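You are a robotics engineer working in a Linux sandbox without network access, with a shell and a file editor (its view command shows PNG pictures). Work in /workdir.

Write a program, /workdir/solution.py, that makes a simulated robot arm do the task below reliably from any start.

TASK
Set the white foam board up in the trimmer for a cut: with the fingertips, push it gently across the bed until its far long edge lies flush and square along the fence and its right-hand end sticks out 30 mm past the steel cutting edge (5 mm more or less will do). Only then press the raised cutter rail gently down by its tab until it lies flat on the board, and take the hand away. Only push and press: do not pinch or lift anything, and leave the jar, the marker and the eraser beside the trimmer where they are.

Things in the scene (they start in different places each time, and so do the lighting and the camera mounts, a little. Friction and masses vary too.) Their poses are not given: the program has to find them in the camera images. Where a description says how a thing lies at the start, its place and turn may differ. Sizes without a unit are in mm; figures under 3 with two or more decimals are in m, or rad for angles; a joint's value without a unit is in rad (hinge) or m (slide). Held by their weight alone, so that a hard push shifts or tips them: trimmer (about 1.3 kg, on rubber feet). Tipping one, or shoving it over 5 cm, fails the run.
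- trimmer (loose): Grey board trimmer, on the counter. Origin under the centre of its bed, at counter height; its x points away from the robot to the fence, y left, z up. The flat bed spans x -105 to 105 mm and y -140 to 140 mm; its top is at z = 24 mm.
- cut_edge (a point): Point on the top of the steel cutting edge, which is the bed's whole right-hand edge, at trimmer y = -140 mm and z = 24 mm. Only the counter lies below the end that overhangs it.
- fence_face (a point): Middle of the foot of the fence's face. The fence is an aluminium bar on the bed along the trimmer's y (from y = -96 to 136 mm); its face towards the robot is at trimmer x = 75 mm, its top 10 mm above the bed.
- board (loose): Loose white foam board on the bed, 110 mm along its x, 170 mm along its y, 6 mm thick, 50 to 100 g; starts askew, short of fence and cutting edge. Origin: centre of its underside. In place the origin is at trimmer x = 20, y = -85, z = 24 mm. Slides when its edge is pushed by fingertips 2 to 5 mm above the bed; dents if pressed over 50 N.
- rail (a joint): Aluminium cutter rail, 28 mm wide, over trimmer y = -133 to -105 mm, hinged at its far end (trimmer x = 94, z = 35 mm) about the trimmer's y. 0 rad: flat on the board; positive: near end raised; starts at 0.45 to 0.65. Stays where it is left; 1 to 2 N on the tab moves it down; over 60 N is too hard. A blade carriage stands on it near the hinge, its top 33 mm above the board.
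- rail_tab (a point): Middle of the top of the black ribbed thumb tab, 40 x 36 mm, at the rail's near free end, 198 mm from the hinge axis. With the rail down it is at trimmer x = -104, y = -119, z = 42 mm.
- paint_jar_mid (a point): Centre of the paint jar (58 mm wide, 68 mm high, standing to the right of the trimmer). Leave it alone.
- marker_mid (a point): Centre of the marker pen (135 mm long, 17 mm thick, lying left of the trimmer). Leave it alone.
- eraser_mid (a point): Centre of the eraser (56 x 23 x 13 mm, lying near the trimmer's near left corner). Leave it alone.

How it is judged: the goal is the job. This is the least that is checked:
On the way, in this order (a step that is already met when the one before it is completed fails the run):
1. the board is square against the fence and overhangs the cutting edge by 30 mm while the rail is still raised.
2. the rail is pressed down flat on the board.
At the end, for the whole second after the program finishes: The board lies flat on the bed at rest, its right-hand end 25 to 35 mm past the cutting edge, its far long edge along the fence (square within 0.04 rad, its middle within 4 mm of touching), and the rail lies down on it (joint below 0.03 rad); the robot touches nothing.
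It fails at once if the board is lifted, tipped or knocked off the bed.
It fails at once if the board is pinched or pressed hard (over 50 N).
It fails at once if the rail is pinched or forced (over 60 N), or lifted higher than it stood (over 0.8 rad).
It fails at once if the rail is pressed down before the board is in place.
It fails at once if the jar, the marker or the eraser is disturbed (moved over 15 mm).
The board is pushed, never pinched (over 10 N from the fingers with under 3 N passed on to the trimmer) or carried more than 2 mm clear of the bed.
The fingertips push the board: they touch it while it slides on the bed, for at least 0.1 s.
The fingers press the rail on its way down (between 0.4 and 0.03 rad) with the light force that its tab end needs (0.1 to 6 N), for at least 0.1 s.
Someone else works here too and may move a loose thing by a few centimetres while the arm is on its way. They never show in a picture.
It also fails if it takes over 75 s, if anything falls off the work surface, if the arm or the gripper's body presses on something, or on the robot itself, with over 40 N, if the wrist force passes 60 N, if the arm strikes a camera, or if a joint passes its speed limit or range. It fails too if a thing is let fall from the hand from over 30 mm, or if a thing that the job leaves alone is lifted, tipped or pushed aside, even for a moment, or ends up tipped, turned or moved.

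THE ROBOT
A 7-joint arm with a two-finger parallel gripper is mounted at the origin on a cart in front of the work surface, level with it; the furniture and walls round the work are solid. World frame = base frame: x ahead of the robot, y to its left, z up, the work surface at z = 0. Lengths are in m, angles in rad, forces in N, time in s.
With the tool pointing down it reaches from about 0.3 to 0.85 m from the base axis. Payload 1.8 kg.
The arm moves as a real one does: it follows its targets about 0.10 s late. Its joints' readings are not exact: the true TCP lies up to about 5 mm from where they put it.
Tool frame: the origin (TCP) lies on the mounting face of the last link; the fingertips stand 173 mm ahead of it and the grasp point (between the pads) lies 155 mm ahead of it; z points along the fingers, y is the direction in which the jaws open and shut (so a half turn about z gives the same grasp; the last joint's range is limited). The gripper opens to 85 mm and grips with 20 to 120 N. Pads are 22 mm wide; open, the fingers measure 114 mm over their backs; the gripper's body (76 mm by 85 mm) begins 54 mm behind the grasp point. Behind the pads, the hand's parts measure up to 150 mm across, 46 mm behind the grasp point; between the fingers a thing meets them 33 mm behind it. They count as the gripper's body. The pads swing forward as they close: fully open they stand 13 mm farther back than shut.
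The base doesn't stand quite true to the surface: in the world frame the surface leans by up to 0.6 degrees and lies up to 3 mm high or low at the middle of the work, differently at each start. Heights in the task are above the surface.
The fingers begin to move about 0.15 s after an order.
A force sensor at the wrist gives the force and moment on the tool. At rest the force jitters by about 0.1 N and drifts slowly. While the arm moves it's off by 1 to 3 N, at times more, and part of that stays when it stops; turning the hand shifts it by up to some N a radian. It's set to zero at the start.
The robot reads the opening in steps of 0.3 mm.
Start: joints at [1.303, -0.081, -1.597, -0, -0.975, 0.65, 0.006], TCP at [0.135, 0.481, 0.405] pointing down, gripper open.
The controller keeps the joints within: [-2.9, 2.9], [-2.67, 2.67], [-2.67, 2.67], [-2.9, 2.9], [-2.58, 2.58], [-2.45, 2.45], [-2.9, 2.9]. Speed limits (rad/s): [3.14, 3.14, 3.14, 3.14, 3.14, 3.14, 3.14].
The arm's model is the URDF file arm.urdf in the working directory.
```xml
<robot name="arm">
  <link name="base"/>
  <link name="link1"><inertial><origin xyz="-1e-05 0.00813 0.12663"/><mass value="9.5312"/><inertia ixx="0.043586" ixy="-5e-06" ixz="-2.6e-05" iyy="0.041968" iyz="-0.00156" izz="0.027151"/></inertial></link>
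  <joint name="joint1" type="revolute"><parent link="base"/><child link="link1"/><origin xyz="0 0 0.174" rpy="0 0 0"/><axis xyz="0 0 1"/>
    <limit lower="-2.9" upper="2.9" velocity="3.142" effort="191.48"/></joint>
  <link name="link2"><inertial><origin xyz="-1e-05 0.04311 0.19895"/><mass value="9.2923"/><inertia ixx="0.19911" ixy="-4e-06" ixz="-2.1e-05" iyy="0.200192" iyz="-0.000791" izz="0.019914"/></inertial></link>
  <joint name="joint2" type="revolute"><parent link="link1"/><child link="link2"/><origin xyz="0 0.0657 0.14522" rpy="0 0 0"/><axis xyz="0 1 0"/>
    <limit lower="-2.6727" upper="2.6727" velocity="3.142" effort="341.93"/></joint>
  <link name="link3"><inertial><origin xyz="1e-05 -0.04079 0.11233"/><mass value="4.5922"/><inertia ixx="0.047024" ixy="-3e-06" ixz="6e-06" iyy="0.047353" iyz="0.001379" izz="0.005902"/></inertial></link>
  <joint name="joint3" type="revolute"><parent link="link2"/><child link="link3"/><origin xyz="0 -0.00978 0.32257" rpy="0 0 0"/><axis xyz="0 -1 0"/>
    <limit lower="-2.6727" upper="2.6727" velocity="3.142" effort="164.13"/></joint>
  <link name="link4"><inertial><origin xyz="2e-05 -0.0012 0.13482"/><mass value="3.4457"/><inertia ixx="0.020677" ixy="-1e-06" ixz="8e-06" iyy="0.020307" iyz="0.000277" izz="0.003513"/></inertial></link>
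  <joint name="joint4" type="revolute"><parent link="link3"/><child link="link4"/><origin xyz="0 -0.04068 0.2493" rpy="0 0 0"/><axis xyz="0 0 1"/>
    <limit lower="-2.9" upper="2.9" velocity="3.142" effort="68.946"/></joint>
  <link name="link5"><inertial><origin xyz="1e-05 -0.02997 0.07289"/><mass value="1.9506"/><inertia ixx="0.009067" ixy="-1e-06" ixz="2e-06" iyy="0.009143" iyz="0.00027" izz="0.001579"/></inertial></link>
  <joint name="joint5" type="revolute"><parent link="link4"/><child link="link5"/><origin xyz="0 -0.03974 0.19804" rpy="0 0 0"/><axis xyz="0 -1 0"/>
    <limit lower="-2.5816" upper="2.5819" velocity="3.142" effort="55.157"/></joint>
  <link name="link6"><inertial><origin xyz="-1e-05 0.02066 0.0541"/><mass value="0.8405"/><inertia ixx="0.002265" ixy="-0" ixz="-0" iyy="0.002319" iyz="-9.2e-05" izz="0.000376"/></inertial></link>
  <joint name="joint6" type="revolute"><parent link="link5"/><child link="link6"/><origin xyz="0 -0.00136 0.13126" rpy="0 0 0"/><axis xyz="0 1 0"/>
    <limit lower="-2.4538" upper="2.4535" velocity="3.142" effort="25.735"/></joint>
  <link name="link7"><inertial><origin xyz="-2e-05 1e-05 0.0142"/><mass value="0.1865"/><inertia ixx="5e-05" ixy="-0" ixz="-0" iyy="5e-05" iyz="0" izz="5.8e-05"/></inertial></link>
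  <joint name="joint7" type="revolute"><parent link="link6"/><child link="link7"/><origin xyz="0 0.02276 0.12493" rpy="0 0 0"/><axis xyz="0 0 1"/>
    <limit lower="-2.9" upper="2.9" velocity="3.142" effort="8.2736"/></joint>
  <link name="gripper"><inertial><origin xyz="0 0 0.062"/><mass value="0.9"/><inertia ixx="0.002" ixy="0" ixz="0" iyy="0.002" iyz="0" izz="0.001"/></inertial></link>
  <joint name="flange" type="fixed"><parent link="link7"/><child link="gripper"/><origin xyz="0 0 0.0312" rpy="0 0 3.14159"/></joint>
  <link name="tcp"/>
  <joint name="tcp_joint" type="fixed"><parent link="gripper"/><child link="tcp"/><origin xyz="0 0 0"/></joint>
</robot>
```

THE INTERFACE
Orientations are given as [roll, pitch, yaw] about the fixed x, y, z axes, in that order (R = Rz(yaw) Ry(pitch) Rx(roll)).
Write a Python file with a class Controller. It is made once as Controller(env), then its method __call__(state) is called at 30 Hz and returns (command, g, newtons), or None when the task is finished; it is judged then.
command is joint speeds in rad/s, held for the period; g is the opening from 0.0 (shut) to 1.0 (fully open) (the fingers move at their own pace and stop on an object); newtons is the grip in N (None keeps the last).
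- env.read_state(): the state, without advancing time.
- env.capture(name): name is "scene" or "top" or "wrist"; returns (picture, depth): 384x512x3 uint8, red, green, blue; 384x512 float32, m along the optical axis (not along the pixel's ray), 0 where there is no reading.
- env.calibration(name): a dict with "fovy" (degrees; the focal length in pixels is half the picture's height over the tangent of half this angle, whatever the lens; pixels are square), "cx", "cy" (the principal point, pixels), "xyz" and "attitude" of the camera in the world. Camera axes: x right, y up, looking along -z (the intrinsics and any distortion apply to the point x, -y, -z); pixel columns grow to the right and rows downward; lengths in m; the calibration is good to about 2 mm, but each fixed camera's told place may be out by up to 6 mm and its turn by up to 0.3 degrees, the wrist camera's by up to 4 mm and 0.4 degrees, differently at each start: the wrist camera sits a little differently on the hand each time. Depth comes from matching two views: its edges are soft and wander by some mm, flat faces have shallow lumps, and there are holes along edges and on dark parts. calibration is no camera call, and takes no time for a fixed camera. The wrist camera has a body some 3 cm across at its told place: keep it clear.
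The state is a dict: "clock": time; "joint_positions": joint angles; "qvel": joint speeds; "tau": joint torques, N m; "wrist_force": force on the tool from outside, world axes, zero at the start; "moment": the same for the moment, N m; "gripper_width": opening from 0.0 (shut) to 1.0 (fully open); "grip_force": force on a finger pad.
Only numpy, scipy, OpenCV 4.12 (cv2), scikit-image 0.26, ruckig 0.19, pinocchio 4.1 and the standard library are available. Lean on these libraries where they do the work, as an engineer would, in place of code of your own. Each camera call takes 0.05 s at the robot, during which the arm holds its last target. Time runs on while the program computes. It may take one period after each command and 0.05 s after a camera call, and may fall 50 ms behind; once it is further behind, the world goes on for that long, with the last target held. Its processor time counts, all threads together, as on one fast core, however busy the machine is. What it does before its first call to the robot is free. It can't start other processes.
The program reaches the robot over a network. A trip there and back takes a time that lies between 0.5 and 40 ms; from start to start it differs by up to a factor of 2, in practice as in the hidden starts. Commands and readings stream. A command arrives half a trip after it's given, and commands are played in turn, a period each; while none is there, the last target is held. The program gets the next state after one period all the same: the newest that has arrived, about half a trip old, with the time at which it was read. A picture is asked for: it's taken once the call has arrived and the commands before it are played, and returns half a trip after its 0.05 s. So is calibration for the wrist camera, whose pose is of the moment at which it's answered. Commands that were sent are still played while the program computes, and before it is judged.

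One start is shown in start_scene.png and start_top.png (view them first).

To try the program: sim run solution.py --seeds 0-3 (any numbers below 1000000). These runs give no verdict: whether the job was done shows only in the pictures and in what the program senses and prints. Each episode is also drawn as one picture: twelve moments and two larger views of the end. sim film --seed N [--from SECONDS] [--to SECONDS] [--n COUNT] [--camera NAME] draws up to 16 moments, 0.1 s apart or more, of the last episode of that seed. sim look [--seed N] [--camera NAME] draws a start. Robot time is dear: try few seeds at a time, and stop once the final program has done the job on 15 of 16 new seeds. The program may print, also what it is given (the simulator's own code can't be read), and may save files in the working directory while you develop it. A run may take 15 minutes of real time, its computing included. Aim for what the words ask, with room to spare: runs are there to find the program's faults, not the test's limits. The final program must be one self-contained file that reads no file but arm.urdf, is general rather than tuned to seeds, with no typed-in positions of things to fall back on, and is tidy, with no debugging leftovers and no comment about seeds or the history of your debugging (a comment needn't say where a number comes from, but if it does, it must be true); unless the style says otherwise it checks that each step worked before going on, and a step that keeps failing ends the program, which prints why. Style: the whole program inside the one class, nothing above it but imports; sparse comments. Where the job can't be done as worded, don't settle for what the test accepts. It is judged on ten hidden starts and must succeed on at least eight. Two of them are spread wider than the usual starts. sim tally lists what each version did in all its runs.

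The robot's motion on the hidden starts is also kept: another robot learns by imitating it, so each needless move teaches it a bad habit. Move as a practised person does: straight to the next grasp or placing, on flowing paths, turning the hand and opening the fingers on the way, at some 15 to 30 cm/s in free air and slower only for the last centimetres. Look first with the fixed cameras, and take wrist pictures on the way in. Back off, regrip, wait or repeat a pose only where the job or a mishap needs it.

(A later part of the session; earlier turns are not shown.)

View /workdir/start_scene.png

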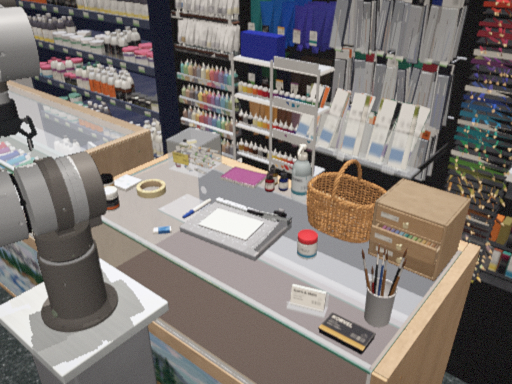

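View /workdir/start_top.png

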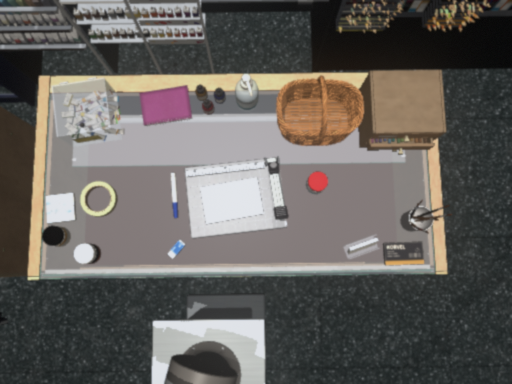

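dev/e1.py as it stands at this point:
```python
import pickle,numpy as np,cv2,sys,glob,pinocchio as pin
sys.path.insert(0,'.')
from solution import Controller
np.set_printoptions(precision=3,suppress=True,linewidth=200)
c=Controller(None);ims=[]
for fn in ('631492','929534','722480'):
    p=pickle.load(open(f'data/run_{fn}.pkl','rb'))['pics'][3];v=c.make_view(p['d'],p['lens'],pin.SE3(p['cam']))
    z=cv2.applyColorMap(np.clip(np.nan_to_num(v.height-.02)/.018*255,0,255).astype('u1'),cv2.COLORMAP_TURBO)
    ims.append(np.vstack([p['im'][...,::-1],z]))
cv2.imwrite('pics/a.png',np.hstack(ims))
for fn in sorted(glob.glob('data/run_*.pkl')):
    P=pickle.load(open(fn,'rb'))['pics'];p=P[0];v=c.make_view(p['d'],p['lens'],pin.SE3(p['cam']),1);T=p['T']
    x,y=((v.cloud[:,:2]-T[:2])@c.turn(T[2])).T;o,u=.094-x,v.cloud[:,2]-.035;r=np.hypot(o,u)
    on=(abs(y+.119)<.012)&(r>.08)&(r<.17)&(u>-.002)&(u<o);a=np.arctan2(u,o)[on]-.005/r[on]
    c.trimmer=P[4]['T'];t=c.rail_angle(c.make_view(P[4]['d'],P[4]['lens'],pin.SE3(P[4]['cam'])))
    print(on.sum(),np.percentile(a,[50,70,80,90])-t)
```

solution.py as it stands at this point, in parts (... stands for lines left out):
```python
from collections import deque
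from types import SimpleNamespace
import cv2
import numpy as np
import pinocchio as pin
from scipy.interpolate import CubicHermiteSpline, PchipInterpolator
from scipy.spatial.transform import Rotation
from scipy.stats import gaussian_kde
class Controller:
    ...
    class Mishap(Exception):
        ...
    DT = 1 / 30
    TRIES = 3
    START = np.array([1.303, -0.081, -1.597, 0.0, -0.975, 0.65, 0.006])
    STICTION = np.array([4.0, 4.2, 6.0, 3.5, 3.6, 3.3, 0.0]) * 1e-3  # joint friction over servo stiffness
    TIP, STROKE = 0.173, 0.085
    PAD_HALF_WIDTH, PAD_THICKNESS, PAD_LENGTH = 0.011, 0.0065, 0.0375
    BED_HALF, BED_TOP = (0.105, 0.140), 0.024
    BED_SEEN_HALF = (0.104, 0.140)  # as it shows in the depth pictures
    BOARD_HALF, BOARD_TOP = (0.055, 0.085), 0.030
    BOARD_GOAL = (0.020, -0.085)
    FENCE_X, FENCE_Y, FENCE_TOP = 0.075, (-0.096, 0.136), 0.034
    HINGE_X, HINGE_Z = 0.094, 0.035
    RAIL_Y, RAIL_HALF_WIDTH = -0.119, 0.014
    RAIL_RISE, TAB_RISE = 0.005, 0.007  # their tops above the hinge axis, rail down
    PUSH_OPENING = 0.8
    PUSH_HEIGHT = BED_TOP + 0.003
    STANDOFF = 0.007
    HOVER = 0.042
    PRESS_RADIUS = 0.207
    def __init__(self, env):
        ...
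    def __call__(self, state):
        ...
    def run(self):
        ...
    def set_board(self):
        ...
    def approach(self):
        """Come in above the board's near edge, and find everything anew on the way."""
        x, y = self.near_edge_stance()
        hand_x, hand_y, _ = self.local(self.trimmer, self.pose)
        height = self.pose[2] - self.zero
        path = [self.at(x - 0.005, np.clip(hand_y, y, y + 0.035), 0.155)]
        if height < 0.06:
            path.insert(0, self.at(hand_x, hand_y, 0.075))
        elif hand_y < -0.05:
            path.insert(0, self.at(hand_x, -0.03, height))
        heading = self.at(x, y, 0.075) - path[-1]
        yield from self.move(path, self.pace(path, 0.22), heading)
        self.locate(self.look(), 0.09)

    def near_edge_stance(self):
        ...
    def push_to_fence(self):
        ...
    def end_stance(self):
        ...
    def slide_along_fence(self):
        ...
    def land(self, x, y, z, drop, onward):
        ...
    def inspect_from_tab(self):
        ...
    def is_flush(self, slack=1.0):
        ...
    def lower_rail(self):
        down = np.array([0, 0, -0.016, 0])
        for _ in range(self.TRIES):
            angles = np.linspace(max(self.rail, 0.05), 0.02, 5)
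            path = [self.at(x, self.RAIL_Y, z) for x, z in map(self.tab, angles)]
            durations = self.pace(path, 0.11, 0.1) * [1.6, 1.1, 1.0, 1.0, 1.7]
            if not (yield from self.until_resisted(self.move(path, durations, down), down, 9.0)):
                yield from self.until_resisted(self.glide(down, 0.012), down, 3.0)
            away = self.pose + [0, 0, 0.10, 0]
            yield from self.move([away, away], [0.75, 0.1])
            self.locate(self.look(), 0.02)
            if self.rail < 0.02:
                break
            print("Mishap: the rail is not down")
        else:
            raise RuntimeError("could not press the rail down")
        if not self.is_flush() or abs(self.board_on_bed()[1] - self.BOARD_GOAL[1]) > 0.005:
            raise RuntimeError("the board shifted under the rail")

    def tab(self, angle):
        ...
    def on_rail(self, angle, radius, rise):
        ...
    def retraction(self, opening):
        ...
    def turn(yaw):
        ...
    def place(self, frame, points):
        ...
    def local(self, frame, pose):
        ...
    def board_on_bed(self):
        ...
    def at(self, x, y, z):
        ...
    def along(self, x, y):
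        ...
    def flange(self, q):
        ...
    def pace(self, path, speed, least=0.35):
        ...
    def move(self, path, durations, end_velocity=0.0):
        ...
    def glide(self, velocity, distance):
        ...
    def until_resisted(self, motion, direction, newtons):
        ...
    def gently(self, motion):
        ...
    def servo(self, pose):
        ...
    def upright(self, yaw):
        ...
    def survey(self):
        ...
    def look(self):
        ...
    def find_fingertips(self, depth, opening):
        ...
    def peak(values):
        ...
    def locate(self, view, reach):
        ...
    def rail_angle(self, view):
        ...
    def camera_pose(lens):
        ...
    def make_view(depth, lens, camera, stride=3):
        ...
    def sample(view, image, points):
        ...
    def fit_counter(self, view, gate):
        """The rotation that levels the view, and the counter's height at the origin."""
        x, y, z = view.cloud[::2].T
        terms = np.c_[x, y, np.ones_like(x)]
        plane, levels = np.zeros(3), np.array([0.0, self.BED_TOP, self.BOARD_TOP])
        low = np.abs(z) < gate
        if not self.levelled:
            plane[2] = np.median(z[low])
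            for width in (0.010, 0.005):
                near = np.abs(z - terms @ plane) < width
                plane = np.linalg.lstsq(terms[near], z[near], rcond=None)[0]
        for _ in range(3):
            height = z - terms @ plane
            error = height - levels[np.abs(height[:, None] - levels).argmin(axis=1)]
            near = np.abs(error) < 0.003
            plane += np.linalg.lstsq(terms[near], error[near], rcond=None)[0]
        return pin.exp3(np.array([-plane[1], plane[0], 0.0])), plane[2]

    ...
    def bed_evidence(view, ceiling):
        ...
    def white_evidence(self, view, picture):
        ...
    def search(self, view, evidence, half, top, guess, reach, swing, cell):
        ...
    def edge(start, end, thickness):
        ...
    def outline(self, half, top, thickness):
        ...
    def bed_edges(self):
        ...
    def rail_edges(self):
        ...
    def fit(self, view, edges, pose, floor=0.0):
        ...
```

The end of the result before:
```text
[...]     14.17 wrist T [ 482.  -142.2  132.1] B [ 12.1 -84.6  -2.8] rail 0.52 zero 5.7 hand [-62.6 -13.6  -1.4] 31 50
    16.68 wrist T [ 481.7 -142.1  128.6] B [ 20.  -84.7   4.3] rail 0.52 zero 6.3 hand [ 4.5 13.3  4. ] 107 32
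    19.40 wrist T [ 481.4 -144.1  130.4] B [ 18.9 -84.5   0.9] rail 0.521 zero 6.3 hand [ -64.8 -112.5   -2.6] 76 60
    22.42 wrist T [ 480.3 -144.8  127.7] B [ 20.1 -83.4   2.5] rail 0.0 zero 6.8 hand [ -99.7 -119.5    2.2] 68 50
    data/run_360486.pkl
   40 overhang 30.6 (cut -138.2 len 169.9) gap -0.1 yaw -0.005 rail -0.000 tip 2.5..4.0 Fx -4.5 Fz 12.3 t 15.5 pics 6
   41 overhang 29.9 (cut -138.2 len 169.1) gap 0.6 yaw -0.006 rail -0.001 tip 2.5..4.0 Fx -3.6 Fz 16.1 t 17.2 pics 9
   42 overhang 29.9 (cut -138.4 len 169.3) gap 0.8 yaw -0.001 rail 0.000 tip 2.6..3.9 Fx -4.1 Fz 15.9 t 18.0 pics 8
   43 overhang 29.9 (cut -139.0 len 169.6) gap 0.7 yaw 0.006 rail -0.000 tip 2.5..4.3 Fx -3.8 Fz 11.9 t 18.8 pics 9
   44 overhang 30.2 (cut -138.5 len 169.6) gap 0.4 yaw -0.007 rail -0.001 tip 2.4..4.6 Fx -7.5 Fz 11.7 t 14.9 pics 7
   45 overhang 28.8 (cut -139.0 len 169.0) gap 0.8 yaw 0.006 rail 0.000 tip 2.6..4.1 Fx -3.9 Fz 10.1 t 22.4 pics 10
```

```bash
cd /workdir; cat > dev/e3.py <<'E'
import pickle,numpy as np,cv2,sys,glob,pinocchio as pin
sys.path.insert(0,'.')
from solution import Controller
np.set_printoptions(precision=1,suppress=True,linewidth=200)
c=Controller(None);ims=[]
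P=pickle.load(open(f'data/run_172528.pkl','rb'))['pics']
for p in P[3:5]:
    v=c.make_view(p['d'],p['lens'],pin.SE3(p['cam']));z=v.height;c.trimmer=p['T']
    ev=2*(np.abs(z - .03) < 0.0025).astype(np.float32) - (z < .036)
    g=c.search(v,ev,c.BOARD_HALF,.03,P[3]['B'],.09,.4,.004);print(c.local(p['T'],g)*1000,p['st']['qvel']*100,p['st']['gripper_width'])
    zz=cv2.applyColorMap(np.clip(np.nan_to_num(z+.005)/.045*255,0,255).astype('u1'),cv2.COLORMAP_TURBO)
    h,e=np.histogram(z[np.isfinite(z)]*1000,np.arange(-8,38));print(dict(zip(e.tolist(),(h//100).tolist())))
    ims.append(np.vstack([p['im'][...,::-1],zz]))
cv2.imwrite('pics/a.png',np.hstack(ims))
E
python dev/e3.py
```

View /workdir/pics/a.png

```text
[ 86.8  60.3 284. ] [  0.4 -23.7  30.7  -0.2 -18.   26.    0. ] 0.800655737704918
{-8: 0, -7: 0, -6: 0, -5: 0, -4: 0, -3: 1, -2: 12, -1: 41, 0: 85, 1: 110, 2: 68, 3: 55, 4: 38, 5: 57, 6: 36, 7: 6, 8: 3, 9: 3, 10: 3, 11: 3, 12: 3, 13: 5, 14: 8, 15: 7, 16: 3, 17: 3, 18: 3, 19: 3, 20: 4, 21: 1, 22: 1, 23: 1, 24: 2, 25: 3, 26: 15, 27: 119, 28: 79, 29: 71, 30: 105, 31: 46, 32: 9, 33: 15, 34: 96, 35: 143, 36: 77}
[-2.4  2.5 31.2] [ 0.1 -1.9  2.8  0.1  0.3 -0.2  0.6] 0.800655737704918
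{-8: 0, -7: 0, -6: 0, -5: 0, -4: 0, -3: 0, -2: 8, -1: 356, 0: 163, 1: 11, 2: 6, 3: 4, 4: 4, 5: 3, 6: 3, 7: 3, 8: 3, 9: 3, 10: 4, 11: 6, 12: 9, 13: 7, 14: 4, 15: 3, 16: 2, 17: 1, 18: 1, 19: 1, 20: 2, 21: 2, 22: 3, 23: 31, 24: 347, 25: 40, 26: 6, 27: 5, 28: 5, 29: 29, 30: 264, 31: 22, 32: 0, 33: 0, 34: 0, 35: 0, 36: 0}
```

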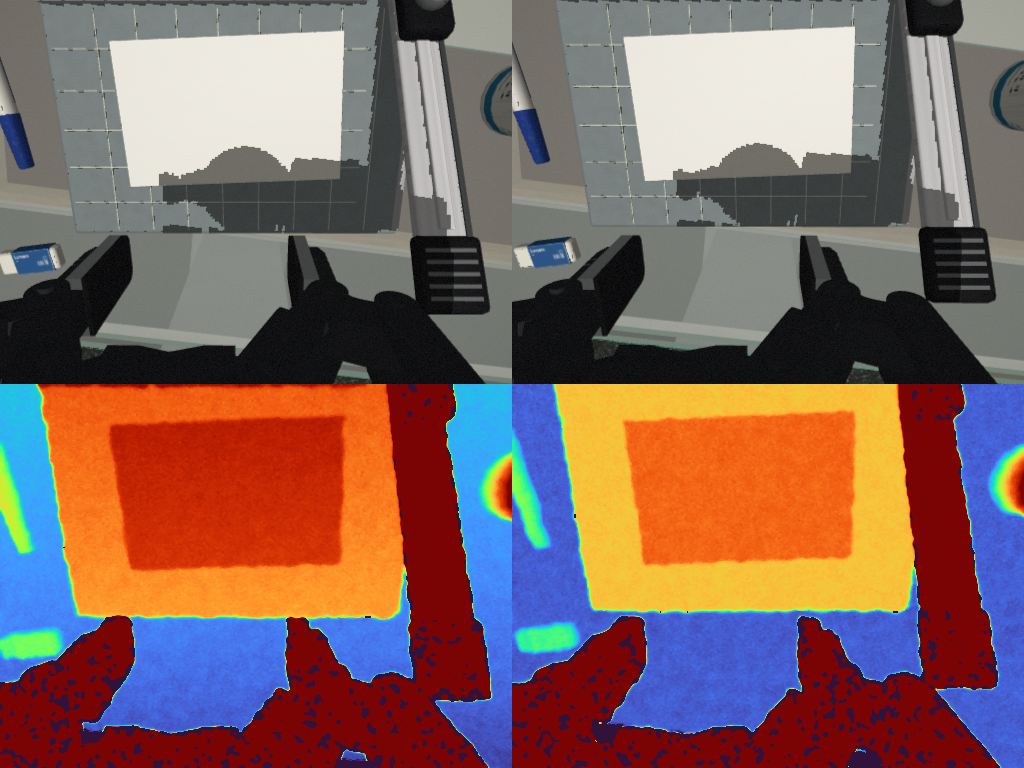

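```bash
cd /workdir; python - <<'E'
s=open('solution.py').read()
def rep(a,b,n=1):
    global s
    assert s.count(a)>=1,a
    s=s.replace(a,b)
rep("""        if not self.levelled:
            plane[2] = np.median(z[low])
""","""        if low.mean() > 0.04:
            plane[2] = np.median(z[low])
        if not self.levelled:
""")
rep("self.pace(path, 0.22), heading","self.pace(path, 0.22, 0.6), heading")
rep("""        if not self.is_flush() or abs(self.board_on_bed()[1] - self.BOARD_GOAL[1]) > 0.005:
            raise RuntimeError("the board shifted under the rail")
""","""        x, y, yaw = self.board_on_bed() - np.r_[self.BOARD_GOAL, 0]
        if not self.is_flush() or abs(y) > 0.005:
            raise RuntimeError("the board shifted under the rail")
        print(f"Done: overhang {30 - 1e3 * y:.1f} mm, gap {-1e3 * x:.1f} mm, "
              f"skew {yaw:.3f} rad, rail {self.rail:.3f} rad")
""")
open('solution.py','w').write(s)
E
cat > dev/lev.py <<'E'
import pickle,numpy as np,sys,glob,pinocchio as pin
sys.path.insert(0,'.')
from solution import Controller
rng=np.random.default_rng(0);c=Controller(None);c.levelled=True;W={}
for fn in sorted(glob.glob('data/run_*.pkl')):
    for i,p in enumerate(pickle.load(open(fn,'rb'))['pics']):
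        if i==0 or (fn.endswith('172528.pkl') and i==3): continue
        for k in range(3):
            C=pin.SE3(p['cam']);C=pin.SE3(pin.exp3(np.r_[rng.uniform(-.006,.006,2),0])@C.rotation,C.translation+[0,0,rng.uniform(-.006,.006)])
            v=c.make_view(p['d'],p['lens'],C);t,r=c.fit_counter(v,.016);z=(v.cloud@t.T)[:,2]-r
            z0=c.make_view(p['d'],p['lens'],pin.SE3(p['cam'])).cloud[:,2];k=abs(z0-.02)<.025
            W.setdefault(min(i,6),[]).append((abs(z-z0)[k].max()*1000,(abs(z0)<.016).mean()))
for i in W: print(i,len(W[i]),np.max(W[i],0)[0].round(2),np.min(W[i],0)[1].round(2))
E
python dev/lev.py; cat solution.py; awk 'length>120' solution.py
```

```text
1 54 0.02 0.34
2 54 0.0 0.06
4 54 0.59 0.28
5 54 0.03 0.11
6 39 1.07 0.02
3 51 0.04 0.22
from collections import deque
from types import SimpleNamespace

import cv2
import numpy as np
import pinocchio as pin
from scipy.interpolate import CubicHermiteSpline, PchipInterpolator
from scipy.spatial.transform import Rotation
from scipy.stats import gaussian_kde


class Controller:
    """Push the board to the fence, slide it along the fence, press the rail down.

    Everything is planned in the site frame: the world frame, tilted to lie in the counter.
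    A thing's pose is (x, y, yaw). The hand's is (x, y, z, yaw) of the shut fingertips.
    """

    class Mishap(Exception):
        """A step went wrong in a way that is worth another try."""

    DT = 1 / 30
    TRIES = 3
    START = np.array([1.303, -0.081, -1.597, 0.0, -0.975, 0.65, 0.006])
    STICTION = np.array([4.0, 4.2, 6.0, 3.5, 3.6, 3.3, 0.0]) * 1e-3  # joint friction over servo stiffness
    TIP, STROKE = 0.173, 0.085
    PAD_HALF_WIDTH, PAD_THICKNESS, PAD_LENGTH = 0.011, 0.0065, 0.0375

    BED_HALF, BED_TOP = (0.105, 0.140), 0.024
    BED_SEEN_HALF = (0.104, 0.140)  # as it shows in the depth pictures
    BOARD_HALF, BOARD_TOP = (0.055, 0.085), 0.030
    BOARD_GOAL = (0.020, -0.085)
    FENCE_X, FENCE_Y, FENCE_TOP = 0.075, (-0.096, 0.136), 0.034
    HINGE_X, HINGE_Z = 0.094, 0.035
    RAIL_Y, RAIL_HALF_WIDTH = -0.119, 0.014
    RAIL_RISE, TAB_RISE = 0.005, 0.007  # their tops above the hinge axis, rail down

    PUSH_OPENING = 0.8
    PUSH_HEIGHT = BED_TOP + 0.003
    STANDOFF = 0.007
    HOVER = 0.042
    PRESS_RADIUS = 0.207

    def __init__(self, env):
        self.env = env
        self.model = pin.buildModelFromUrdf("arm.urdf")
        self.data = self.model.createData()
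        self.tcp = self.model.getFrameId("tcp")
        self.site = pin.SE3.Identity()
        self.zero = 0.0  # the counter's height by the arm's readings
        self.lead = self.PAD_THICKNESS  # from the hand's axis to the edge that it pushes
        self.levelled = False
        self.opening = self.PUSH_OPENING
        self.velocity = np.zeros(4)
        self.friction, self.absorbed = np.zeros(7), np.zeros(7)
        self.forces = deque(maxlen=20)
        self.job = self.run()

    def __call__(self, state):
        self.state = state
        self.forces.append(np.array(state["wrist_force"]))
        pose = next(self.job, None)
        return None if pose is None else (self.servo(pose), self.opening, 20.0)

    # The job

    def run(self):
        try:
            self.survey()
            yield from self.set_board()
            yield from self.lower_rail()
        except (RuntimeError, self.Mishap) as error:
            print("Stopped:", error)
            if self.levelled and self.pose[2] - self.zero < 0.10:
                yield from self.move([self.pose + [0, 0, 0.05, 0]], [0.6])

    def set_board(self):
        for _ in range(self.TRIES + 1):
            try:
                yield from self.approach()
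                if not self.is_flush():
                    yield from self.push_to_fence()
                yield from self.slide_along_fence()
                yield from self.inspect_from_tab()
                return
            except self.Mishap as mishap:
                print("Mishap:", mishap)
        raise RuntimeError("could not set the board in place")

    def approach(self):
        """Come in above the board's near edge, and find everything anew on the way."""
        x, y = self.near_edge_stance()
        hand_x, hand_y, _ = self.local(self.trimmer, self.pose)
        height = self.pose[2] - self.zero
        path = [self.at(x - 0.005, np.clip(hand_y, y, y + 0.035), 0.155)]
        if height < 0.06:
            path.insert(0, self.at(hand_x, hand_y, 0.075))
        elif hand_y < -0.05:
            path.insert(0, self.at(hand_x, -0.03, height))
        heading = self.at(x, y, 0.075) - path[-1]
        yield from self.move(path, self.pace(path, 0.22, 0.6), heading)
        self.locate(self.look(), 0.09)

    def near_edge_stance(self):
        x, y, yaw = self.board_on_bed()
        hand_y = max(y, -0.012)  # keeps the knuckles clear of the raised rail
        edge = x - self.BOARD_HALF[0] / np.cos(yaw) - (hand_y - y) * np.tan(yaw)
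        span = self.PUSH_OPENING * self.STROKE / 2 + self.PAD_THICKNESS
        return edge - span * abs(np.tan(yaw)) - self.STANDOFF - self.PAD_HALF_WIDTH, hand_y

    def push_to_fence(self):
        """Two spread fingertips on the near edge square the board up against the fence."""
        self.opening = self.PUSH_OPENING
        drop = self.retraction(self.PUSH_OPENING)
        hover = self.at(*self.near_edge_stance(), self.HOVER - drop)
        yield from self.move([hover], self.pace([hover], 0.13), np.array([0, 0, -0.04, 0]))
        self.locate(self.look(), 0.05)

        x, y = self.near_edge_stance()
        z = self.PUSH_HEIGHT - drop
        flush = self.FENCE_X - 2 * self.BOARD_HALF[0] - self.PAD_HALF_WIDTH
        creep = self.along(0.012, 0)
        yield from self.land(x, y, z, drop, self.along(0.015, 0))
        near = self.at(max(flush - 0.003, x + 0.005), y, z)
        yield from self.gently(self.move([near], self.pace([near], 0.045), creep))
        if not (yield from self.until_resisted(self.glide(creep, 0.008), creep, 2.0)):
            raise self.Mishap("did not feel the board reach the fence")
        self.board = np.r_[self.place(self.trimmer, (self.BOARD_GOAL[0], self.board_on_bed()[1])), self.trimmer[2]]
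        # Rising while still leaning on the edge would lift it.
        away = [self.at(flush - 0.002, y, z + 0.001), self.at(flush - 0.005, y + 0.005, self.BOARD_TOP + 0.006)]
        yield from self.move(away, [0.16, 0.26], self.along(0, 0.07) + [0, 0, 0.06, 0])

    def end_stance(self):
        """Behind the left end, a little on the near side so that the board hugs the fence."""
        return self.BOARD_GOAL[0] - 0.012, self.board_on_bed()[1] + self.BOARD_HALF[1] + self.lead + self.STANDOFF

    def slide_along_fence(self):
        self.opening = 0.0
        hover = self.at(*self.end_stance(), self.HOVER)
        path = [0.35 * self.pose + 0.65 * hover, hover]
        path[0][2] = max(path[0][2], hover[2] + 0.012)
        yield from self.move(path, self.pace(path, 0.15), np.array([0, 0, -0.04, 0]))
        self.locate(self.look(), 0.05)
        if not self.is_flush(slack=1.6):
            raise self.Mishap("the board is not against the fence")

        x, y = self.end_stance()
        y_end = self.BOARD_GOAL[1] + self.BOARD_HALF[1] + self.lead
        yield from self.land(x, y, self.PUSH_HEIGHT, 0.0, self.along(0, -0.015))
        end = self.at(x + 0.05 * (y - y_end), y_end, self.PUSH_HEIGHT)
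        yield from self.gently(self.move([end, end], [self.pace([end], 0.06)[0], 0.1]))

    def land(self, x, y, z, drop, onward):
        """Bring the fingertips down behind an edge, stepping across first if it has shifted."""
        path = [self.at(x, y, z)]
        if np.linalg.norm(path[0][:2] - self.pose[:2]) > 0.008:
            path.insert(0, self.at(x, y, self.BOARD_TOP + 0.006 - drop))
        yield from self.gently(self.move(path, self.pace(path, 0.035), onward))

    def inspect_from_tab(self):
        x, y, _ = self.local(self.trimmer, self.pose)
        tab_x, tab_z = self.tab(self.rail + 0.06)  # the top camera's figure for the rail is rough
        path = [self.at(x - 0.004, y + 0.004, self.BOARD_TOP + 0.012),
                self.at((x + tab_x) / 2, -0.020, tab_z - 0.010),
                self.at(tab_x, -0.075, tab_z + 0.030),
                self.at(tab_x, self.RAIL_Y, tab_z + 0.020)]
        yield from self.move(path, [0.3, 0.55, 0.4, 0.45], np.array([0, 0, -0.04, 0]))
        self.board = np.r_[self.place(self.trimmer, self.BOARD_GOAL), self.trimmer[2]]
        self.locate(self.look(), 0.11)
        short = self.board_on_bed()[1] - self.BOARD_GOAL[1]
        if short < -0.005:
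            raise RuntimeError("the board overhangs too far and cannot be pushed back past the rail")
        if short > 0.0035:
            self.lead -= short if short < 0.007 else 0.0
            raise self.Mishap("the board does not overhang enough")
        if not self.is_flush():
            raise self.Mishap("the board has left the fence")

    def is_flush(self, slack=1.0):
        x, _, yaw = self.board_on_bed()
        return self.BOARD_GOAL[0] - x < 0.0033 * slack and abs(yaw) < 0.033 * slack

    def lower_rail(self):
        down = np.array([0, 0, -0.016, 0])
        for _ in range(self.TRIES):
            angles = np.linspace(max(self.rail, 0.05), 0.02, 5)
            path = [self.at(x, self.RAIL_Y, z) for x, z in map(self.tab, angles)]
            durations = self.pace(path, 0.11, 0.1) * [1.6, 1.1, 1.0, 1.0, 1.7]
            if not (yield from self.until_resisted(self.move(path, durations, down), down, 9.0)):
                yield from self.until_resisted(self.glide(down, 0.012), down, 3.0)
            away = self.pose + [0, 0, 0.10, 0]
            yield from self.move([away, away], [0.75, 0.1])
            self.locate(self.look(), 0.02)
            if self.rail < 0.02:
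                break
            print("Mishap: the rail is not down")
        else:
            raise RuntimeError("could not press the rail down")
        x, y, yaw = self.board_on_bed() - np.r_[self.BOARD_GOAL, 0]
        if not self.is_flush() or abs(y) > 0.005:
            raise RuntimeError("the board shifted under the rail")
        print(f"Done: overhang {30 - 1e3 * y:.1f} mm, gap {-1e3 * x:.1f} mm, "
              f"skew {yaw:.3f} rad, rail {self.rail:.3f} rad")

    def tab(self, angle):
        """Where the fingertips stand (trimmer x, z) when their near edge is on the tab."""
        x, z = self.on_rail(angle, self.PRESS_RADIUS, self.TAB_RISE)
        return x + self.PAD_HALF_WIDTH, z

    def on_rail(self, angle, radius, rise):
        c, s = np.cos(angle), np.sin(angle)
        return self.HINGE_X - radius * c + rise * s, self.HINGE_Z + radius * s + rise * c

    def retraction(self, opening):
        """How far the fingertips stand back from where they are when shut."""
        link, offset = 0.0575, 0.0055
        return np.sqrt(link ** 2 - offset ** 2) - np.sqrt(link ** 2 - (opening * self.STROKE / 2 - offset) ** 2)

    # Frames

    @staticmethod
    def turn(yaw):
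        return np.array([[np.cos(yaw), -np.sin(yaw)], [np.sin(yaw), np.cos(yaw)]])

    def place(self, frame, points):
        return np.asarray(points) @ self.turn(frame[2]).T + frame[:2]

    def local(self, frame, pose):
        return np.r_[(pose[:2] - frame[:2]) @ self.turn(frame[2]), pose[-1] - frame[2]]

    def board_on_bed(self):
        return self.local(self.trimmer, self.board)

    def at(self, x, y, z):
        """The hand's pose for a place given in the trimmer's frame."""
        return np.r_[self.place(self.trimmer, (x, y)), z + self.zero, self.trimmer[2]]

    def along(self, x, y):
        return np.r_[self.turn(self.trimmer[2]) @ (x, y), 0, 0]

    def flange(self, q):
        pin.framesForwardKinematics(self.model, self.data, q)
        return self.data.oMf[self.tcp].copy()

    # Motion

    def pace(self, path, speed, least=0.35):
        lengths = np.linalg.norm(np.diff(np.vstack([self.pose, path])[:, :3], axis=0), axis=1)
        return np.maximum(lengths / speed, least)

    def move(self, path, durations, end_velocity=0.0):
        """Flow through the poses, starting at the present velocity."""
        ticks = np.r_[0, np.cumsum(np.ceil(np.array(durations) / self.DT))]
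        times, knots = ticks * self.DT, np.vstack([self.pose, path])
        slopes = PchipInterpolator(times, knots)(times, 1)
        slopes[0], slopes[-1] = self.velocity, end_velocity
        yield from CubicHermiteSpline(times, knots, slopes)(np.arange(1, ticks[-1] + 1) * self.DT)
        self.velocity = slopes[-1]

    def glide(self, velocity, distance):
        for _ in range(int(distance / np.linalg.norm(velocity) / self.DT)):
            yield self.pose + velocity * self.DT

    def until_resisted(self, motion, direction, newtons):
        """Follow the motion until the force against the direction rises; returns whether it did."""
        rest = np.median(self.forces, axis=0)
        for pose in motion:
            yield pose
            if (rest - self.forces[-1]) @ direction[:3] > newtons * np.linalg.norm(direction):
                self.velocity = np.zeros(4)
                return True
        return False

    def gently(self, motion):
        """Follow a motion that should meet no more than the board's own friction."""
        rest = np.median(self.forces, axis=0)
        for pose in motion:
            yield pose
            force = self.forces[-1] - rest
            if np.linalg.norm(force) > 7.0:
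                self.velocity = np.zeros(4)
                yield from self.move([self.pose + 0.015 * np.r_[force / np.linalg.norm(force), 0]], [0.3])
                raise self.Mishap(f"the fingertips met {np.round(force)} N")

    def servo(self, pose):
        """Joint speeds that reach the pose in one period."""
        self.slant *= 0.93
        turn = pin.exp3(self.slant) @ self.upright(pose[3])
        point = self.site.act(pose[:3]) - self.TIP * turn[:, 2]
        q = self.q.copy()
        for _ in range(2):
            now = self.flange(q)
            jacobian = pin.computeFrameJacobian(self.model, self.data, q, self.tcp, pin.LOCAL_WORLD_ALIGNED)
            error = np.r_[point - now.translation, pin.log3(turn @ now.rotation.T)]
            q += np.linalg.lstsq(jacobian, error, rcond=1e-3)[0]

        # A joint that reverses is led through its friction, until its own integrator takes over.
        before = self.friction - self.absorbed
        self.friction = np.clip(self.friction + (q - self.q) / 0.001, -1, 1)
        self.absorbed += 0.2 * before
        step = q - self.q + self.STICTION * (self.friction - self.absorbed - before)
        self.velocity = (pose - self.pose) / self.DT
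        self.pose, self.q = pose, q
        return np.clip(step / self.DT, -2.5, 2.5)

    def upright(self, yaw):
        return self.site.rotation @ pin.rpy.rpyToMatrix(np.pi, 0.0, yaw)

    # Looking

    def survey(self):
        """Find the counter, the trimmer and the board with the top camera."""
        self.lens = self.env.calibration("wrist")
        q = np.array(self.env.read_state()["joint_positions"])
        self.mount = self.flange(q).actInv(self.camera_pose(self.lens))
        # The arm may have sagged a little from the target that it holds.
        self.q = self.START.copy() if np.abs(q - self.START).max() < 0.03 else q

        picture, depth = self.env.capture("top")
        lens = self.env.calibration("top")
        camera = self.camera_pose(lens)
        tilt, rise = self.fit_counter(self.make_view(depth, lens, camera), 0.025)
        self.site = pin.SE3(tilt.T, np.array([0, 0, rise]))
        hand = self.flange(self.q)
        yaw = pin.rpy.matrixToRpy(self.site.rotation.T @ hand.rotation)[2]
        self.pose = np.r_[self.site.actInv(hand.act(np.array([0, 0, self.TIP]))), yaw]
        self.slant = pin.log3(hand.rotation @ self.upright(yaw).T)

        view = self.make_view(depth, lens, self.site.actInv(camera), stride=1)
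        within_reach = np.array([0.57, 0.0, 0.0])
        self.trimmer = self.search(view, self.bed_evidence(view, 0.042), self.BED_HALF, self.BED_TOP,
                                   within_reach, 0.36, 0.8, 0.006)
        self.board = self.search(view, self.white_evidence(view, picture), self.BOARD_HALF, self.BOARD_TOP,
                                 self.trimmer, 0.06, 0.5, 0.004)
        self.rail = self.rail_angle(view)

    def look(self):
        """A wrist view, tied to the fingertips and levelled against the counter and the bed."""
        state = self.state
        _, depth = self.env.capture("wrist")
        delay = self.env.read_state()["clock"] - 0.05 - state["clock"]
        hand = self.site.actInv(self.flange(state["joint_positions"] + state["qvel"] * delay))
        if abs(state["gripper_width"] - self.PUSH_OPENING) < 0.01:
            self.find_fingertips(depth, state["gripper_width"])
        lowered = pin.SE3(np.eye(3), np.array([0, 0, -self.zero]))
        tilt, rise = self.fit_counter(self.make_view(depth, self.lens, lowered * hand * self.mount), 0.016)
        tip = (lowered * hand).act(np.array([0, 0, self.TIP]))
        camera = pin.SE3(tilt, tip - tilt @ tip) * lowered * hand * self.mount
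        self.mount = (lowered * hand).actInv(camera)
        rise -= (tilt @ np.r_[tip[:2], 0])[2]
        self.zero += rise
        self.levelled = True
        camera.translation -= np.array([0, 0, rise])
        return self.make_view(depth, self.lens, camera)

    def find_fingertips(self, depth, opening):
        """Correct the camera's place on the hand by three faces of the finger pads."""
        points = self.make_view(depth, self.lens, self.mount, stride=1).cloud
        gap = opening * self.STROKE / 2
        ledge = self.TIP - self.retraction(opening) - self.PAD_LENGTH
        x, y, z = (points[(points[:, 2] < self.TIP) & (np.abs(points[:, 0]) < 0.02)] - [0, 0, ledge]).T
        shank = (z > 0.010) & (z < 0.027)
        dy = self.peak((y + gap)[shank & (np.abs(x) < 0.005)])
        behind = np.abs(y - dy) - gap
        dx = self.peak((x - self.PAD_HALF_WIDTH)[shank & (behind > 0.0015) & (behind < 0.005)])
        dz = self.peak(z[(np.abs(x - dx) < 0.008) & (behind > 0.0005) & (behind < 0.004)])
        self.mount.translation -= np.array([dx, dy, dz])

    @staticmethod
    def peak(values):
        values = values[np.abs(values) < 0.007]
        if len(values) < 30:
            raise self.Mishap("could not see the fingertips")
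        grid = np.linspace(-0.006, 0.006, 121)
        return grid[gaussian_kde(values, 0.0005 / values.std())(grid).argmax()]

    def locate(self, view, reach):
        """Update the trimmer and the board, either of which may have been moved."""
        evidence = self.bed_evidence(view, self.BED_TOP + 0.003)
        self.trimmer = self.search(view, evidence, self.BED_HALF, self.BED_TOP, self.trimmer, 0.07, 0.3, 0.006)
        edges = self.bed_edges()
        if abs(self.local(self.trimmer, view.eye)[1] - self.RAIL_Y) < 0.04:
            self.rail = self.rail_angle(view)
            edges = np.vstack([edges, self.rail_edges()])
        self.trimmer, support = self.fit(view, edges, self.trimmer)
        if support < 15:
            raise self.Mishap("could not see the trimmer")

        z = view.height
        evidence = 2 * (np.abs(z - self.BOARD_TOP) < 0.0025).astype(np.float32) - (z < self.FENCE_TOP + 0.002)
        guess = self.search(view, evidence, self.BOARD_HALF, self.BOARD_TOP, self.board, reach, 0.4, 0.004)
        overhangs = self.local(self.trimmer, guess)[1] - self.BOARD_HALF[1] < -self.BED_HALF[1]
        board, support = self.fit(view, self.outline(self.BOARD_HALF, self.BOARD_TOP, 0.006), guess,
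                                  floor=0.0 if overhangs else self.BED_TOP - 0.001)
        if support < 15:
            raise self.Mishap("could not see the board")
        self.board = board

    def rail_angle(self, view):
        x, y = ((view.cloud[:, :2] - self.trimmer[:2]) @ self.turn(self.trimmer[2])).T
        out, up = self.HINGE_X - x, view.cloud[:, 2] - self.HINGE_Z
        radius = np.hypot(out, up)
        on = (np.abs(y - self.RAIL_Y) < 0.012) & (radius > 0.08) & (radius < 0.17) & (up > -0.002) & (up < out)
        if on.sum() < 20:
            raise RuntimeError("could not see the rail")
        return np.median(np.arctan2(up[on], out[on]) - self.RAIL_RISE / radius[on])

    # Depth pictures

    @staticmethod
    def camera_pose(lens):
        optical = Rotation.from_euler("xyz", lens["attitude"]).as_matrix() * [1, -1, -1]
        return pin.SE3(optical, np.array(lens["xyz"]))

    @staticmethod
    def make_view(depth, lens, camera, stride=3):
        rows, columns = depth.shape
        f = rows / 2 / np.tan(np.radians(lens["fovy"]) / 2)
        matrix = np.array([[f, 0, lens["cx"]], [0, f, lens["cy"]], [0, 0, 1]])
        rays = (camera.rotation @ np.linalg.inv(matrix)).astype(np.float32)
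        eye = camera.translation.copy()
        depth = cv2.medianBlur(depth, 3)
        depth[depth <= 0] = np.nan
        u, v = np.arange(columns, dtype=np.float32), np.arange(rows, dtype=np.float32)[:, None]
        x, y, z = (depth * (a * u + b * v + c) + np.float32(e) for (a, b, c), e in zip(rays, eye))
        valid = np.isfinite(z[::stride, ::stride])
        cloud = np.stack([axis[::stride, ::stride][valid] for axis in (x, y, z)], axis=1).astype(float)
        return SimpleNamespace(height=z, cloud=cloud, eye=eye, projection=matrix @ camera.rotation.T)

    @staticmethod
    def sample(view, image, points):
        pixels = (points - view.eye) @ view.projection.T
        pixels = (pixels[..., :2] / pixels[..., 2:]).astype(np.float32)
        return cv2.remap(image, pixels, None, cv2.INTER_LINEAR, borderValue=np.nan)

    def fit_counter(self, view, gate):
        """The rotation that levels the view, and the counter's height at the origin."""
        x, y, z = view.cloud[::2].T
        terms = np.c_[x, y, np.ones_like(x)]
        plane, levels = np.zeros(3), np.array([0.0, self.BED_TOP, self.BOARD_TOP])
        low = np.abs(z) < gate
        if low.mean() > 0.04:
            plane[2] = np.median(z[low])
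        if not self.levelled:
            for width in (0.010, 0.005):
                near = np.abs(z - terms @ plane) < width
                plane = np.linalg.lstsq(terms[near], z[near], rcond=None)[0]
        for _ in range(3):
            height = z - terms @ plane
            error = height - levels[np.abs(height[:, None] - levels).argmin(axis=1)]
            near = np.abs(error) < 0.003
            plane += np.linalg.lstsq(terms[near], error[near], rcond=None)[0]
        return pin.exp3(np.array([-plane[1], plane[0], 0.0])), plane[2]

    @staticmethod
    def bed_evidence(view, ceiling):
        z = view.height
        return ((z > 0.016) & (z < ceiling)).astype(np.float32) - (z < 0.010)

    def white_evidence(self, view, picture):
        """Brighter or darker than the mean of the open bed, of which the board covers half."""
        x, y = np.meshgrid(np.linspace(-0.10, 0.07, 30), np.linspace(-0.10, 0.135, 30))
        bed = np.dstack([self.place(self.trimmer, np.dstack([x, y])), np.full_like(x, self.BED_TOP)])
        white = picture.min(axis=2).astype(np.float32)
        brighter = np.sign(white - np.nanmean(self.sample(view, white, bed)))
        return np.where((view.height > 0.016) & (view.height < 0.042), brighter, np.float32(-1))

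    def search(self, view, evidence, half, top, guess, reach, swing, cell):
        """The pose near the guess at which a rectangle best matches the evidence."""
        radius, shift = int((np.hypot(*half) + cell) / cell), int(reach / cell)
        steps = np.arange(-radius - shift, radius + shift + 1) * cell
        grid = np.stack(np.meshgrid(steps, steps, indexing="ij"), axis=-1)
        points = np.dstack([self.place(guess, grid), np.full(grid.shape[:2], top)])
        plan = np.nan_to_num(self.sample(view, evidence, points))
        core = grid[shift:-shift, shift:-shift]
        stray = 100 * np.linalg.norm(grid[radius:-radius, radius:-radius], axis=-1)
        best, pose = -np.inf, None
        for yaw in np.arange(-swing, swing + 0.01, 0.05):
            outside = (np.abs(core @ self.turn(yaw)) - half).max(axis=-1)
            template = np.clip(0.5 - outside / cell, 0, 1).astype(np.float32)
            scores = cv2.matchTemplate(plan, template, cv2.TM_CCORR) - stray - 20 * abs(yaw)
            i, j = np.unravel_index(scores.argmax(), scores.shape)
            if scores[i, j] > best:
                best, pose = scores[i, j], np.r_[self.place(guess, (np.array([i, j]) - shift) * cell), guess[2] + yaw]
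        return pose

    @staticmethod
    def edge(start, end, thickness):
        """Rows of (point, outward normal, thickness) along a top edge that runs anticlockwise."""
        start, end = np.array(start), np.array(end)
        points = np.linspace(start, end, int(np.linalg.norm(end - start) / 0.004))[2:-2]
        normal = np.array([end[1] - start[1], start[0] - end[0]])
        return np.c_[points, np.tile(np.r_[normal / np.linalg.norm(normal), thickness], (len(points), 1))]

    def outline(self, half, top, thickness):
        x, y = half
        corners = [(-x, -y, top), (x, -y, top), (x, y, top), (-x, y, top)]
        return np.vstack([self.edge(corners[i - 1], corners[i], thickness) for i in range(4)])

    def bed_edges(self):
        right, left = ((self.FENCE_X, y, self.FENCE_TOP) for y in self.FENCE_Y)
        return np.vstack([self.outline(self.BED_SEEN_HALF, self.BED_TOP, 0.020), self.edge(left, right, 0.010)])

    def rail_edges(self):
        (x0, z0), (x1, z1) = (self.on_rail(self.rail, radius, self.RAIL_RISE) for radius in (0.070, 0.175))
        right, left = self.RAIL_Y - self.RAIL_HALF_WIDTH, self.RAIL_Y + self.RAIL_HALF_WIDTH
        return np.vstack([self.edge((x0, left, z0), (x1, left, z1), 0.008),
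                          self.edge((x1, right, z1), (x0, right, z0), 0.008)])

    def fit(self, view, edges, pose, floor=0.0):
        """Lay the edges on the steps in the height picture; also counts the points that agree."""
        top, thickness = edges[:, 2], edges[:, 5]
        offsets = np.linspace(-0.009, 0.009, 25)
        for _ in range(3):
            points, normals = self.place(pose, edges[:, :2]), edges[:, 3:5] @ self.turn(pose[2]).T
            # A side face turned to the camera widens the step.
            facing = np.maximum(((view.eye[:2] - points) * normals).sum(axis=1), 0)
            side = thickness * facing / (view.eye[2] - top)
            across = points[:, None] + normals[:, None] * (offsets + side[:, None] / 2)[..., None]
            z = self.sample(view, view.height, np.dstack([across, np.tile(top[:, None], len(offsets))]))
            z = np.maximum(z, floor)
            inner, outer = z[:, :3].mean(axis=1), z[:, -3:].mean(axis=1)
            seen = ((np.abs(inner - top) < 0.004) & (inner - outer > 0.003)
                    & (np.isnan(z).sum(axis=1) < 6) & ~(z > top[:, None] + 0.005).any(axis=1))
            drop = (inner - outer)[seen]
            share = np.nan_to_num((z[seen] - outer[seen, None]) / drop[:, None], nan=0.5)
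            error = (share.sum(axis=1) - len(offsets) / 2) * (offsets[1] - offsets[0])
            error -= side[seen] * np.where(drop > thickness[seen], 1 - thickness[seen] / drop, drop / thickness[seen] - 1) / 2
            arm, normals = points[seen] - pose[:2], normals[seen]
            jacobian = np.c_[normals, arm[:, 0] * normals[:, 1] - arm[:, 1] * normals[:, 0]]
            weights = np.ones(len(error))
            for _ in range(4):
                weighted = jacobian.T * weights
                step = np.linalg.solve(weighted @ jacobian + np.diag([1, 1, 0.003]), weighted @ error)
                weights = 1 / (1 + ((error - jacobian @ step) / 0.0015) ** 2)
            pose = pose + step
        return pose, weights.sum()
            error -= side[seen] * np.where(drop > thickness[seen], 1 - thickness[seen] / drop, drop / thickness[seen] - 1) / 2
```

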